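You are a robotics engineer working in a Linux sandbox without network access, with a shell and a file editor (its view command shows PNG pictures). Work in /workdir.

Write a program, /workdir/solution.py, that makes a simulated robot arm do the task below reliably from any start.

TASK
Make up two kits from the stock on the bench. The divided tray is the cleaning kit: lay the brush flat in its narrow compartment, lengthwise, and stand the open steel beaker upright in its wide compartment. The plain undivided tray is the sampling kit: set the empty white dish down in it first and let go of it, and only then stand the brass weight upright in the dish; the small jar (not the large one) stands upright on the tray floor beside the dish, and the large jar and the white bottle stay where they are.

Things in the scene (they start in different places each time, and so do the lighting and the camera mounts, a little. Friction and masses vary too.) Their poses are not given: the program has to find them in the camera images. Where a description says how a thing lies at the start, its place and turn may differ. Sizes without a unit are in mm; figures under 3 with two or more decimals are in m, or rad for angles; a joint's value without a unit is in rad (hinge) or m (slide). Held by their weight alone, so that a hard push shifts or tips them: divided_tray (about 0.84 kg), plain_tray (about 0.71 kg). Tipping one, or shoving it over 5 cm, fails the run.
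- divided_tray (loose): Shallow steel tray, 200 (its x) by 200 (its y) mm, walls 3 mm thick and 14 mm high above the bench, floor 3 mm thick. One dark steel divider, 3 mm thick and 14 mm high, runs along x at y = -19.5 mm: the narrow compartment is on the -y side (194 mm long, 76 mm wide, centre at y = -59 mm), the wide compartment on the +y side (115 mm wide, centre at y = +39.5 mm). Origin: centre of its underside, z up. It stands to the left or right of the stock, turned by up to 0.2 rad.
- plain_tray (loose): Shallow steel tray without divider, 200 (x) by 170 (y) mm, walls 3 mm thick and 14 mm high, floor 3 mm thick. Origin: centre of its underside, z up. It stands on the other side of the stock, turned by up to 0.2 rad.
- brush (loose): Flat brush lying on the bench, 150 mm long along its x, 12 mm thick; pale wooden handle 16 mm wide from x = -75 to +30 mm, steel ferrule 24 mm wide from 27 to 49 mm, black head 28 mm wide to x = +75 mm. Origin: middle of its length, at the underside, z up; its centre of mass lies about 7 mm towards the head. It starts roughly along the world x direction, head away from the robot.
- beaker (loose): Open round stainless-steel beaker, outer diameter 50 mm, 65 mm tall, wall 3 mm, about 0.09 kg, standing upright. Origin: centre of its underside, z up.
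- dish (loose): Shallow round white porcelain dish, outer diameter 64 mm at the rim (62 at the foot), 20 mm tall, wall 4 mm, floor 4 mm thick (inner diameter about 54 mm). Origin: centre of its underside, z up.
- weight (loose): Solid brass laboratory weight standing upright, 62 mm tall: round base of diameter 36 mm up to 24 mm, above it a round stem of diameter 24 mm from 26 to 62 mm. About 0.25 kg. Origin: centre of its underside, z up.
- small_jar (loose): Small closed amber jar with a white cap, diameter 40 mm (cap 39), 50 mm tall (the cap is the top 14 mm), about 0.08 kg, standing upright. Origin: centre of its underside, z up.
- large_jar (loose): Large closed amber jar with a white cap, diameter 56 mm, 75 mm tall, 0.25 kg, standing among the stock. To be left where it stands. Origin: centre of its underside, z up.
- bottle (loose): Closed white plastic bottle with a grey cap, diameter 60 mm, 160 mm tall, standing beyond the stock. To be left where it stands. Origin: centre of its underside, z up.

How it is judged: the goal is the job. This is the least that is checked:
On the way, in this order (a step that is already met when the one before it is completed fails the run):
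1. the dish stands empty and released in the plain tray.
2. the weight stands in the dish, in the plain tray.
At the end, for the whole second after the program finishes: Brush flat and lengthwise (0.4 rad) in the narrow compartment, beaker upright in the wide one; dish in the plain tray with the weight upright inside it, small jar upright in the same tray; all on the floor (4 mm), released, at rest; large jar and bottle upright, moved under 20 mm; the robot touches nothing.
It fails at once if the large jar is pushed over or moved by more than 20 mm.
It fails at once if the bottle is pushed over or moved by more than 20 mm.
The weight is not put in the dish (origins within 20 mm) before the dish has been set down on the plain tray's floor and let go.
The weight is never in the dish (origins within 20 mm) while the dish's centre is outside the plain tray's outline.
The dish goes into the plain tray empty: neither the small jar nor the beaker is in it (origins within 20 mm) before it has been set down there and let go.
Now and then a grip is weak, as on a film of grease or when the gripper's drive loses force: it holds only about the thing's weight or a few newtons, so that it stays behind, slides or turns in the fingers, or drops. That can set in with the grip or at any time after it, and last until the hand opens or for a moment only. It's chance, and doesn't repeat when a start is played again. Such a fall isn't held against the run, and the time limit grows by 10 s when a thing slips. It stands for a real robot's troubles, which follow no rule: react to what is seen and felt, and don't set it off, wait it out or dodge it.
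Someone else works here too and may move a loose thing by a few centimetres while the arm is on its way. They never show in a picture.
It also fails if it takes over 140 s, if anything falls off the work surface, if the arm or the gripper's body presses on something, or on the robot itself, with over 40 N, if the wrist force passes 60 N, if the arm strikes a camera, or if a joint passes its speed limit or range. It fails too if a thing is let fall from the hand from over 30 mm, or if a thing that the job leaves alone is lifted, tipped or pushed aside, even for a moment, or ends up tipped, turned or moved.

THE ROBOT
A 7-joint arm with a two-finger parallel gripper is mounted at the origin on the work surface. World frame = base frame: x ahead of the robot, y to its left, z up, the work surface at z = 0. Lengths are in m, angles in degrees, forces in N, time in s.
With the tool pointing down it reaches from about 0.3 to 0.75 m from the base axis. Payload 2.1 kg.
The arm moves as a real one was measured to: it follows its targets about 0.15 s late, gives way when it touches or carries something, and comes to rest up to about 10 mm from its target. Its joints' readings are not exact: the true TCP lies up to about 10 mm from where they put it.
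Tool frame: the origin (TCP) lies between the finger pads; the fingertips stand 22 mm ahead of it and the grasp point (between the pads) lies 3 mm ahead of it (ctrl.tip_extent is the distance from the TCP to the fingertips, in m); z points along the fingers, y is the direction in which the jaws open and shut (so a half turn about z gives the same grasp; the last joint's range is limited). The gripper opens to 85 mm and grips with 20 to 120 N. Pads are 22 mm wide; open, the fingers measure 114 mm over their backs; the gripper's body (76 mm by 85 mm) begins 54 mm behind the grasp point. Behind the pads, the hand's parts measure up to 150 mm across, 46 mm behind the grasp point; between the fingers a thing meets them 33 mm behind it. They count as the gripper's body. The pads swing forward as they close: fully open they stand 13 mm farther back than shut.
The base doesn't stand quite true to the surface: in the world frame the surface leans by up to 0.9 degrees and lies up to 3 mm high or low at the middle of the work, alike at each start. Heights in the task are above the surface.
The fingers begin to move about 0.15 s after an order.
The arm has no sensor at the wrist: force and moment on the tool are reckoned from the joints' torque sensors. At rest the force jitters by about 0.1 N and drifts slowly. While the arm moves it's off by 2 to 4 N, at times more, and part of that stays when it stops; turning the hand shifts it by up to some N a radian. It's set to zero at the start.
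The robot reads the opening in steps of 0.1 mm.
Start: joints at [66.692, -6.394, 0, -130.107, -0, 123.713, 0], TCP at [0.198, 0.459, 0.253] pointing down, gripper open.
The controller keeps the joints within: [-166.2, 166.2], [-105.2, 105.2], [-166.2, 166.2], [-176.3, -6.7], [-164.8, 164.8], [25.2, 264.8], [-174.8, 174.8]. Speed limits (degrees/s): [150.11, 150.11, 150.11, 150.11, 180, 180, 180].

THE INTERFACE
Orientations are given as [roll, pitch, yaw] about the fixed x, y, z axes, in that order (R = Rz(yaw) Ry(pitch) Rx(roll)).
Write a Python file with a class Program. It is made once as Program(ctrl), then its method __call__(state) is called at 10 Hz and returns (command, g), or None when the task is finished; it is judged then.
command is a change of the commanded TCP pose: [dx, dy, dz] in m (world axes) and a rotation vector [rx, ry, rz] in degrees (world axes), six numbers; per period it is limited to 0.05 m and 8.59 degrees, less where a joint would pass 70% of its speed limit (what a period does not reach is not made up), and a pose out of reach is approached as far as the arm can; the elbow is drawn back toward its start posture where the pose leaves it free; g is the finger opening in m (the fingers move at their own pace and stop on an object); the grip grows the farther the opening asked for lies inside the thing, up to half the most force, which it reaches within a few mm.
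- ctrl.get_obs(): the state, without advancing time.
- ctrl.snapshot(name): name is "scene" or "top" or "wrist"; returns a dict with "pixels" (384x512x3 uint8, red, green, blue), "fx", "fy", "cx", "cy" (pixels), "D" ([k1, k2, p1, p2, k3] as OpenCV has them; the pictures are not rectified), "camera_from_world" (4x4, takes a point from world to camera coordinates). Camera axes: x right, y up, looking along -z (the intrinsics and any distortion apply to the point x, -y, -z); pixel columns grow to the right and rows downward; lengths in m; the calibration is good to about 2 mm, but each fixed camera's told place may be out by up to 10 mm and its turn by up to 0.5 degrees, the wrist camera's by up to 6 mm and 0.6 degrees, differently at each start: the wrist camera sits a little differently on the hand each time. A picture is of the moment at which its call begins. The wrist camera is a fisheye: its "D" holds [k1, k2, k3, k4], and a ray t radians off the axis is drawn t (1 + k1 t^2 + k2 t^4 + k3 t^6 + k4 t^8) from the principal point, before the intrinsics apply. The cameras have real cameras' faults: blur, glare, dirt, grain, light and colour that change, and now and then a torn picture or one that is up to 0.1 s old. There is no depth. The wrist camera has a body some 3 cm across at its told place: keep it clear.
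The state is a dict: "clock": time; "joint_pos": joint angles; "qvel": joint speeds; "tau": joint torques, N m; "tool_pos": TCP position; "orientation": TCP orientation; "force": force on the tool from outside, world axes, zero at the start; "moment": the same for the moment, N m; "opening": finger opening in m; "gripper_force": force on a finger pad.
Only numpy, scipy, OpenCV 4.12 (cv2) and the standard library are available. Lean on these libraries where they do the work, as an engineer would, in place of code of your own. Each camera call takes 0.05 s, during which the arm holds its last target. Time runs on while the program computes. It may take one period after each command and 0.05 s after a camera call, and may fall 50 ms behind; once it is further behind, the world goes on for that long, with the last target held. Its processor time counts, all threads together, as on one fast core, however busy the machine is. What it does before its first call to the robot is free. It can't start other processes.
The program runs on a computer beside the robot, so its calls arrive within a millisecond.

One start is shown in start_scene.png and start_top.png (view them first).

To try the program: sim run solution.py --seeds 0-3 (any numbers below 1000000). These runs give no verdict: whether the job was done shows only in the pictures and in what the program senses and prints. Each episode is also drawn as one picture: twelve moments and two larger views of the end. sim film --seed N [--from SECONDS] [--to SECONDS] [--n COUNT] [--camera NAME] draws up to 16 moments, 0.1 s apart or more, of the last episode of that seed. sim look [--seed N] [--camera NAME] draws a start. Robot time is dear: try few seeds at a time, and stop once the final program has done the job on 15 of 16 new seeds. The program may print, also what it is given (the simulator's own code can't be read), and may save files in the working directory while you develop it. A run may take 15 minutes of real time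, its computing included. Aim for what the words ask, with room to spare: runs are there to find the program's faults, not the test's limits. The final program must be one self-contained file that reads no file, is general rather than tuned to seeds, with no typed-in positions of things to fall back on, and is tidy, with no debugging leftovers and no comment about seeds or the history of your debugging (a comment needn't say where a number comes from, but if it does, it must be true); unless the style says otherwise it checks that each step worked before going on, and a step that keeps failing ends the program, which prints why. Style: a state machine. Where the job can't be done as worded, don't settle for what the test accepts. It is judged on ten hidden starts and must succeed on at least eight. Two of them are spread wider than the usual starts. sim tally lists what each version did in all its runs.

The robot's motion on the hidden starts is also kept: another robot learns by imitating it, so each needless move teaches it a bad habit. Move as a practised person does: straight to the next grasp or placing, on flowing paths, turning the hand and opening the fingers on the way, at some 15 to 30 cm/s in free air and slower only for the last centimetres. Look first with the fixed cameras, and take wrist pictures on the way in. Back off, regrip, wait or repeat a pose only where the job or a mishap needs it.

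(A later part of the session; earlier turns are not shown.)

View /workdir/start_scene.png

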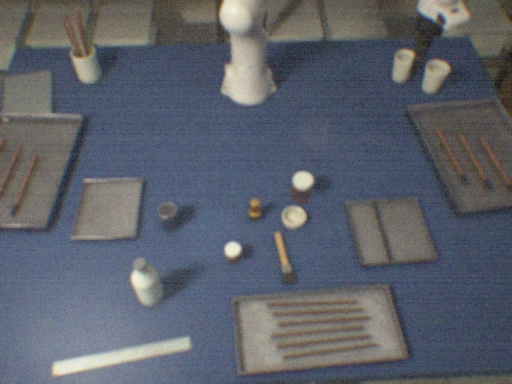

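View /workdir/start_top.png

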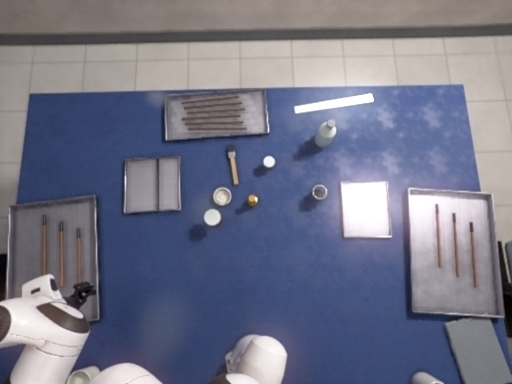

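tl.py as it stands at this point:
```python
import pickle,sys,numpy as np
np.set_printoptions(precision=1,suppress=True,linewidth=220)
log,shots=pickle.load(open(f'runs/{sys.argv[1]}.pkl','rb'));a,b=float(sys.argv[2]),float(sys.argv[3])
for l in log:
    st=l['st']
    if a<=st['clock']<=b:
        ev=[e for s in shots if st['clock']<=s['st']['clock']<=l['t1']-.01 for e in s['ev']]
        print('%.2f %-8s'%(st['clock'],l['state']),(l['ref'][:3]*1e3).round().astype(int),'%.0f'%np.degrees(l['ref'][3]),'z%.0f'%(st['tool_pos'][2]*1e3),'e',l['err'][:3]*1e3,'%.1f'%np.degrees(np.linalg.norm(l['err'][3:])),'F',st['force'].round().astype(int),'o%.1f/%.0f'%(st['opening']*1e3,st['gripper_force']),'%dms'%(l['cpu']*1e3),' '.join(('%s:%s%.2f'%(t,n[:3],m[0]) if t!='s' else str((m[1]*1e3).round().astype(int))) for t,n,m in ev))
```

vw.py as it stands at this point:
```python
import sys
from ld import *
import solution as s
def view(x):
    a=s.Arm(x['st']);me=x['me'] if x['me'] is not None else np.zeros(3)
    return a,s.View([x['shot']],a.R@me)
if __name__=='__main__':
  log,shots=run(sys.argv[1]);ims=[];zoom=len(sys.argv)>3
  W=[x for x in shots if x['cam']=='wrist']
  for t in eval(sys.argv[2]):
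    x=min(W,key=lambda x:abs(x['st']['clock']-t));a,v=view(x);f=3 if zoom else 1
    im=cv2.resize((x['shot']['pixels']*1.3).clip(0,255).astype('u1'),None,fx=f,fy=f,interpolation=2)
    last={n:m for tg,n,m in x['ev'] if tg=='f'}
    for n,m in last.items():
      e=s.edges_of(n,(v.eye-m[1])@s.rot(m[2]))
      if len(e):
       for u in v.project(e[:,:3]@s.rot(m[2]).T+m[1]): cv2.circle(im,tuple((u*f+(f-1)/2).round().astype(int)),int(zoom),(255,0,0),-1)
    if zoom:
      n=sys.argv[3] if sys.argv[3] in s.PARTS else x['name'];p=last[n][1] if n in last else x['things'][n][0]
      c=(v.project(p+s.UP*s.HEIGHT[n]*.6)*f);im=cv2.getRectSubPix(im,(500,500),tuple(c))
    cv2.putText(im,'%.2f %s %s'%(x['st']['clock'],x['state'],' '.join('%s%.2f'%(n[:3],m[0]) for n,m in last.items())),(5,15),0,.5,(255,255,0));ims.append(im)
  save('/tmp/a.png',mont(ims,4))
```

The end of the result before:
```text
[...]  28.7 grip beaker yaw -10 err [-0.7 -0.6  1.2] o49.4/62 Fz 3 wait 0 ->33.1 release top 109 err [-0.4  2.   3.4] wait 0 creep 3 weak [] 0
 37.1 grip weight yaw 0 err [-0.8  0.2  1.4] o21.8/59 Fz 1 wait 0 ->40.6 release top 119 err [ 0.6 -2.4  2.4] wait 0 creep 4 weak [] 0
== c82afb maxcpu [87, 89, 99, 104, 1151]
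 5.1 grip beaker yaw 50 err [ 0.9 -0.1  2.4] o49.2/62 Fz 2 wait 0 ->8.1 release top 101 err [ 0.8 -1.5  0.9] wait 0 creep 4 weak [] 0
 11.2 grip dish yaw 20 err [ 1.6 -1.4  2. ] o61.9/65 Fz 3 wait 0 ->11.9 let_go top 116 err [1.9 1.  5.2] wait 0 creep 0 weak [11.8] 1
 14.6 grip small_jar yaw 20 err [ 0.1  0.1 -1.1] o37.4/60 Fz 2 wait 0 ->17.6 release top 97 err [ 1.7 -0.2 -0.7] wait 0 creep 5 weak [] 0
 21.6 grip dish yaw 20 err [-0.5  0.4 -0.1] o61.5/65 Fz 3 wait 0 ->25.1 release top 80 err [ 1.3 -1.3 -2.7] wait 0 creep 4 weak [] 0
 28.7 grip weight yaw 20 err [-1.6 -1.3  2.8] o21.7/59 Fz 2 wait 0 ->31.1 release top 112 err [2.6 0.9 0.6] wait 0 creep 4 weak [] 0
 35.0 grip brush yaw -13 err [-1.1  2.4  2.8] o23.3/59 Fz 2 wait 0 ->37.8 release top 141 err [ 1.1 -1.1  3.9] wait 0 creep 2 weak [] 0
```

```bash
cd /workdir; (python3 tl.py 6d55bc 1.5 8 | grep f:; python3 tl.py 618645 24.2 29.5| grep -E "f:|set_|rel"; python3 tl.py e88ded 4.3 5.5;python3 tl.py e88ded 7 10.3 | grep f: ) | sed 's/F \[[^]]*\]//' | cut -c1-260; python3 vw.py 6d55bc "[2.5,3,3.4,4.9,5.5,6,7,8]"; cp /tmp/a.png /tmp/b.png;  python3 vw.py e88ded "[4.6,7,8.3,9]"; cp /tmp/a.png /tmp/c.png; python3 vw.py 618645 "[24.6,26,26.7,28.3]"; python3 -c "
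import cv2,numpy as np
cv2.imwrite('/tmp/a.png',np.vstack([cv2.imread('/tmp/%s.png'%x) for x in 'bca']))"
```

View /tmp/a.png

```text
1.62 reach    [243 416 226] 63 z242 e [-0.1  1.2  5.1] 0.3  o85.0/0 11ms f:bru0.93 [406 254  10]
1.88 reach    [282 379 203] 60 z230 e [-1.5  0.2  0.6] 0.4  o79.5/0 17ms f:bru0.71 [404 252  10]
2.12 reach    [321 341 180] 57 z211 e [-0.8  1.2 -2.5] 0.9  o43.4/0 97ms f:bru0.56 m:bru0.64 f:bru0.58 f:bru0.60 [403 251   9]
2.38 reach    [359 303 156] 55 z187 e [ 1.   0.2 -1.6] 0.8  o40.0/0 93ms f:bru0.55 m:bru0.60 f:bru0.54 f:bru0.57 [402 249   7]
2.62 reach    [388 273 125] 52 z161 e [-0.5  0.2  0.8] 0.5  o40.0/0 72ms f:bru0.65 [401 247   6] f:div0.54 m:div0.72 f:div0.60 f:div0.74 [580 266  20]
2.88 reach    [403 256  90] 51 z133 e [-1.4  2.  -0.8] 0.5  o40.0/0 77ms f:bru0.44 m:bru0.52 f:bru0.50 f:bru0.56 [393 243  20]
3.12 reach    [401 250  66] 50 z99 e [-0.5  1.1 -0.6] 1.0  o40.0/0 82ms f:bru0.63 m:bru0.45 f:bru0.51 f:bru0.54 [395 244  14]
3.38 reach    [399 249  49] 50 z67 e [-1.6 -0.3  2.9] 1.1  o40.0/0 16ms f:bru0.76 [394 243  14]
5.47 search   [398 248 164] 50 z117 e [1.7 0.7 1.4] 0.8  o40.0/0 225ms m:bru0.36 m:bru0.45 m:bru0.54 m:bru0.57 f:bru0.39 f:bru0.32
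5.72 search   [398 248 177] 50 z153 e [ 4.2  1.2 -4.8] 0.8  o40.0/0 198ms m:bru0.33 m:bru0.44 m:bru0.45 m:bru0.49 f:bru0.24 f:bru0.21
5.93 search   [397 248 187] 50 z163 e [3.6 0.2 1.2] 0.4  o40.0/0 169ms m:bru0.34 m:bru0.44 m:bru0.43 m:bru0.48 f:bru0.23 f:bru0.24
6.13 search   [397 247 195] 50 z176 e [ 1.3 -2.   0.5] 0.3  o40.0/0 235ms m:bru0.36 m:bru0.45 f:bru0.31 f:bru0.31 m:bru0.41 m:bru0.47 f:bru0.20 f:bru0.24
6.37 search   [396 246 199] 50 z189 e [ 0.  -1.8 -1.7] 0.4  o40.0/0 215ms m:bru0.34 m:bru0.43 m:bru0.35 m:bru0.47 f:bru0.18 f:bru0.23
6.63 search   [395 244 200] 50 z197 e [-0.6 -1.2 -2.1] 0.3  o40.0/0 207ms m:bru0.35 m:bru0.44 m:bru0.35 m:bru0.40 f:bru0.14 f:bru0.21
6.85 search   [394 243 200] 50 z200 e [-0.6 -0.2 -1. ] 0.3  o40.0/0 204ms m:bru0.34 m:bru0.44 m:bru0.38 m:bru0.44 f:bru0.23 f:bru0.27
7.06 search   [394 243 200] 50 z199 e [-0.2  1.4  0.6] 0.5  o40.0/0 202ms m:bru0.33 m:bru0.44 m:bru0.39 m:bru0.45 f:bru0.26 f:bru0.27
7.27 search   [394 243 200] 50 z200 e [0.5 1.7 0.4] 0.5  o40.0/0 185ms m:bru0.33 m:bru0.44 m:bru0.39 m:bru0.45 f:bru0.23 f:bru0.31
7.47 search   [394 243 200] 50 z200 e [ 0.6  0.9 -0. ] 0.4  o40.0/0 219ms m:bru0.34 m:bru0.44 m:bru0.39 m:bru0.45 f:bru0.23 f:bru0.24
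7.68 search   [394 243 200] 50 z200 e [ 0.6  0.6 -0.2] 0.4  o40.0/0 155ms m:bru0.34 m:bru0.44 m:bru0.39 m:bru0.45 f:bru0.23 f:bru0.20
7.93 search   [394 243 200] 50 z200 e [ 0.6  0.7 -0.2] 0.4  o40.0/0 204ms m:bru0.34 m:bru0.45 m:bru0.39 m:bru0.45 f:bru0.24 f:bru0.20
24.47 carry    [ 575 -230   76] -24 z37 e [-1.6 -0.6  0.9] 0.4  o13.8/60 50ms f:bru0.00 f:bru0.00 f:bru0.00 f:bru0.97 f:bru0.95 f:bru0.88 f:bru0.61 f:div0.00 m:div0.38
24.72 carry    [ 574 -235  121] -23 z64 e [-2.1 -1.4  2.5] 0.4  o13.8/60 50ms f:bru0.00 f:bru0.00 f:bru0.00 f:bru0.95 f:bru0.82 f:bru0.78 f:bru0.49 f:div0.70 f:bea0.69
24.97 carry    [ 568 -258  151] -21 z109 e [ 1.4 -3.7  2.1] 0.5  o13.8/60 21ms f:bru0.87 f:div0.92 f:sma0.96 [518 -92   7]
25.22 carry    [ 557 -307  164] -16 z147 e [ 1.8 -4.5 -1.8] 0.8  o13.8/60 22ms f:bru0.87 f:div0.85 f:bea0.78 [ 546 -382   15]
25.47 carry    [ 545 -361  161] -10 z166 e [ 0.7 -4.3 -3.8] 0.8  o13.8/60 44ms f:bru0.87 f:div0.75 [ 506 -426   16] f:bea0.58 e:bea0.39 f:bea0.60 f:bea0.57 [ 544 -382   16]
25.72 carry    [ 533 -415  155] -4 z163 e [-4.  -3.4 -0.8] 0.6  o13.8/60 23ms f:bru0.89 f:div0.73 [ 505 -428   15] f:bea0.61 e:bea0.37 f:bea0.64 f:bea0.67 [ 543 -382   14]
25.97 carry    [ 522 -459  145] 0 z157 e [-5.7 -3.1 -1. ] 0.4  o13.8/60 49ms f:bru0.87 f:div0.57 m:div0.83 f:div0.63 f:div0.62 [ 504 -424   15]
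26.22 carry    [ 515 -480  118] 2 z149 e [-3.4 -1.6 -1.3] 0.2  o13.8/60 23ms f:bru0.74 f:div0.65 [ 502 -423   14] f:bea0.56 e:bea0.50 f:bea0.69 f:bea0.68 [ 541 -379    9]
26.47 carry    [ 513 -482   90] 3 z123 e [ 0.7 -0.6  2.2] 0.1  o13.8/60 22ms f:bru0.87 f:div0.85 [ 501 -421   10] f:bea0.72 [ 540 -379   11]
26.92 set_down [ 512 -482   65] 3 z74 e [1.5 0.1 2.5] 0.2  o13.8/60 1ms 
27.02 set_down [ 512 -482   62] 3 z67 e [1.5 0.3 4. ] 0.3  o13.8/60 1ms 
27.12 set_down [ 512 -482   59] 3 z62 e [1.6 0.3 4.6] 0.3  o13.8/60 2ms 
27.22 set_down [ 512 -482   56] 3 z59 e [1.6 0.  4. ] 0.3  o13.8/60 1ms 
27.32 set_down [ 512 -482   53] 3 z57 e [ 1.5 -0.4  3.1] 0.2  o13.8/60 1ms 
27.42 set_down [ 512 -482   50] 3 z55 e [ 1.3 -0.8  2.7] 0.2  o13.8/60 1ms 
27.52 set_down [ 512 -482   47] 3 z52 e [ 1.2 -1.2  2.8] 0.2  o13.8/60 1ms 
27.62 set_down [ 512 -482   44] 3 z48 e [ 1.2 -1.4  3. ] 0.2  o13.8/60 1ms 
27.72 set_down [ 512 -482   41] 3 z45 e [ 1.2 -1.4  3. ] 0.2  o13.8/60 1ms 
27.82 set_down [ 512 -482   38] 3 z43 e [ 1.  -1.2  2.8] 0.2  o13.8/60 1ms 
27.92 release  [ 512 -482   41] 3 z41 e [ 0.6 -0.9  1.1] 0.2  o13.8/60 1ms 
28.02 release  [ 512 -482   41] 3 z41 e [ 0.  -0.3 -1.6] 0.2  o13.8/60 1ms 
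28.12 release  [ 512 -482   41] 3 z43 e [-0.9  0.5 -3. ] 0.3  o13.8/60 1ms 
28.32 reach    [ 512 -482   62] 3 z42 e [-0.9  0.4 -0.4] 0.3  o33.4/0 22ms f:bru0.82 [ 506 -478   -8]
28.57 reach    [ 512 -476  102] 3 z53 e [-1.6  0.7  3.8] 0.2  o34.0/0 20ms f:bru0.77 [ 505 -478  -14]
28.82 reach    [ 513 -446  131] 2 z87 e [-1.   0.7  6.5] 0.3  o34.0/0 13ms f:bru0.67 [ 505 -481   -7]
29.07 reach    [ 514 -389  142] 2 z118 e [0.7 2.5 7.1] 0.4  o40.0/0 14ms f:div0.74 [ 502 -421   11]
29.32 reach    [ 515 -329  142] 2 z136 e [1.8 4.7 4.7] 0.7  o64.0/0 15ms f:bea0.73 [ 543 -380   10]
4.44 reach    [686  97  71] 1 z100 e [0.1 0.5 3.5] 0.9  o48.0/0 1ms 
4.54 reach    [686  95  56] 2 z89 e [-1.   1.3  3.2] 0.9  o48.0/0 71ms f:bru0.59 m:bru0.82 f:bru0.77 f:bru0.85 [649  93   5] f:lar0.68 [631   6   3]
4.69 reach    [687  95  44] 2 z71 e [-1.1  1.8  2.6] 0.9  o48.0/0 0ms 
4.79 reach    [687  95  38] 2 z60 e [-0.8  1.6  2.4] 0.8  o48.0/0 1ms 
4.89 reach    [687  95  34] 2 z49 e [-0.4  1.   1.8] 0.7  o48.0/0 1ms 
4.99 grip     [687  95  31] 2 z38 e [0.2 0.1 3.4] 0.6  o48.0/0 1ms 
5.09 grip     [687  95  31] 2 z31 e [ 1.  -1.   5.7] 0.5  o48.0/0 0ms 
5.19 grip     [687  95  31] 2 z26 e [ 2.  -1.6  6.5] 0.5  o48.0/0 1ms 
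5.29 grip     [687  95  31] 2 z27 e [ 1.6 -1.2  4.9] 0.5  o42.1/1 1ms 
5.39 grip     [687  95  31] 2 z28 e [0.3 0.1 3.4] 0.8  o27.3/6 1ms 
5.49 carry    [687  95  38] 2 z29 e [0.  0.3 2.8] 0.8  o22.2/73 6ms 
7.19 carry    [472 304  78] -8 z82 e [-1.6  1.5 -0. ] 0.7  o22.2/73 54ms f:bru0.75 f:div0.00 m:div0.70 f:div0.00 f:div0.00
7.44 carry    [466 309  66] -9 z79 e [-1.   0.1  0.2] 1.0  o22.2/73 17ms f:bru0.71
7.69 carry    [466 309  61] -9 z72 e [-0.5  0.3 -1.5] 1.1  o22.2/73 16ms f:bru0.76
7.94 carry    [466 309  61] -9 z62 e [-1.8 -1.3 -0.4] 1.1  o22.2/73 15ms f:bru0.69
8.19 carry    [466 309  61] -9 z62 e [-2.1 -2.1 -0.8] 1.0  o22.2/73 11ms f:bru0.69
8.44 carry    [466 309  61] -9 z62 e [-1.8 -2.2 -0.7] 0.6  o22.2/73 17ms f:bru0.73
8.69 carry    [466 309  61] -9 z61 e [-0.7 -1.3  0.2] 0.4  o22.2/73 19ms f:bru0.67
8.94 carry    [466 309  61] -9 z60 e [-0.1 -0.5  0.9] 0.3  o22.2/73 16ms f:bru0.71
```

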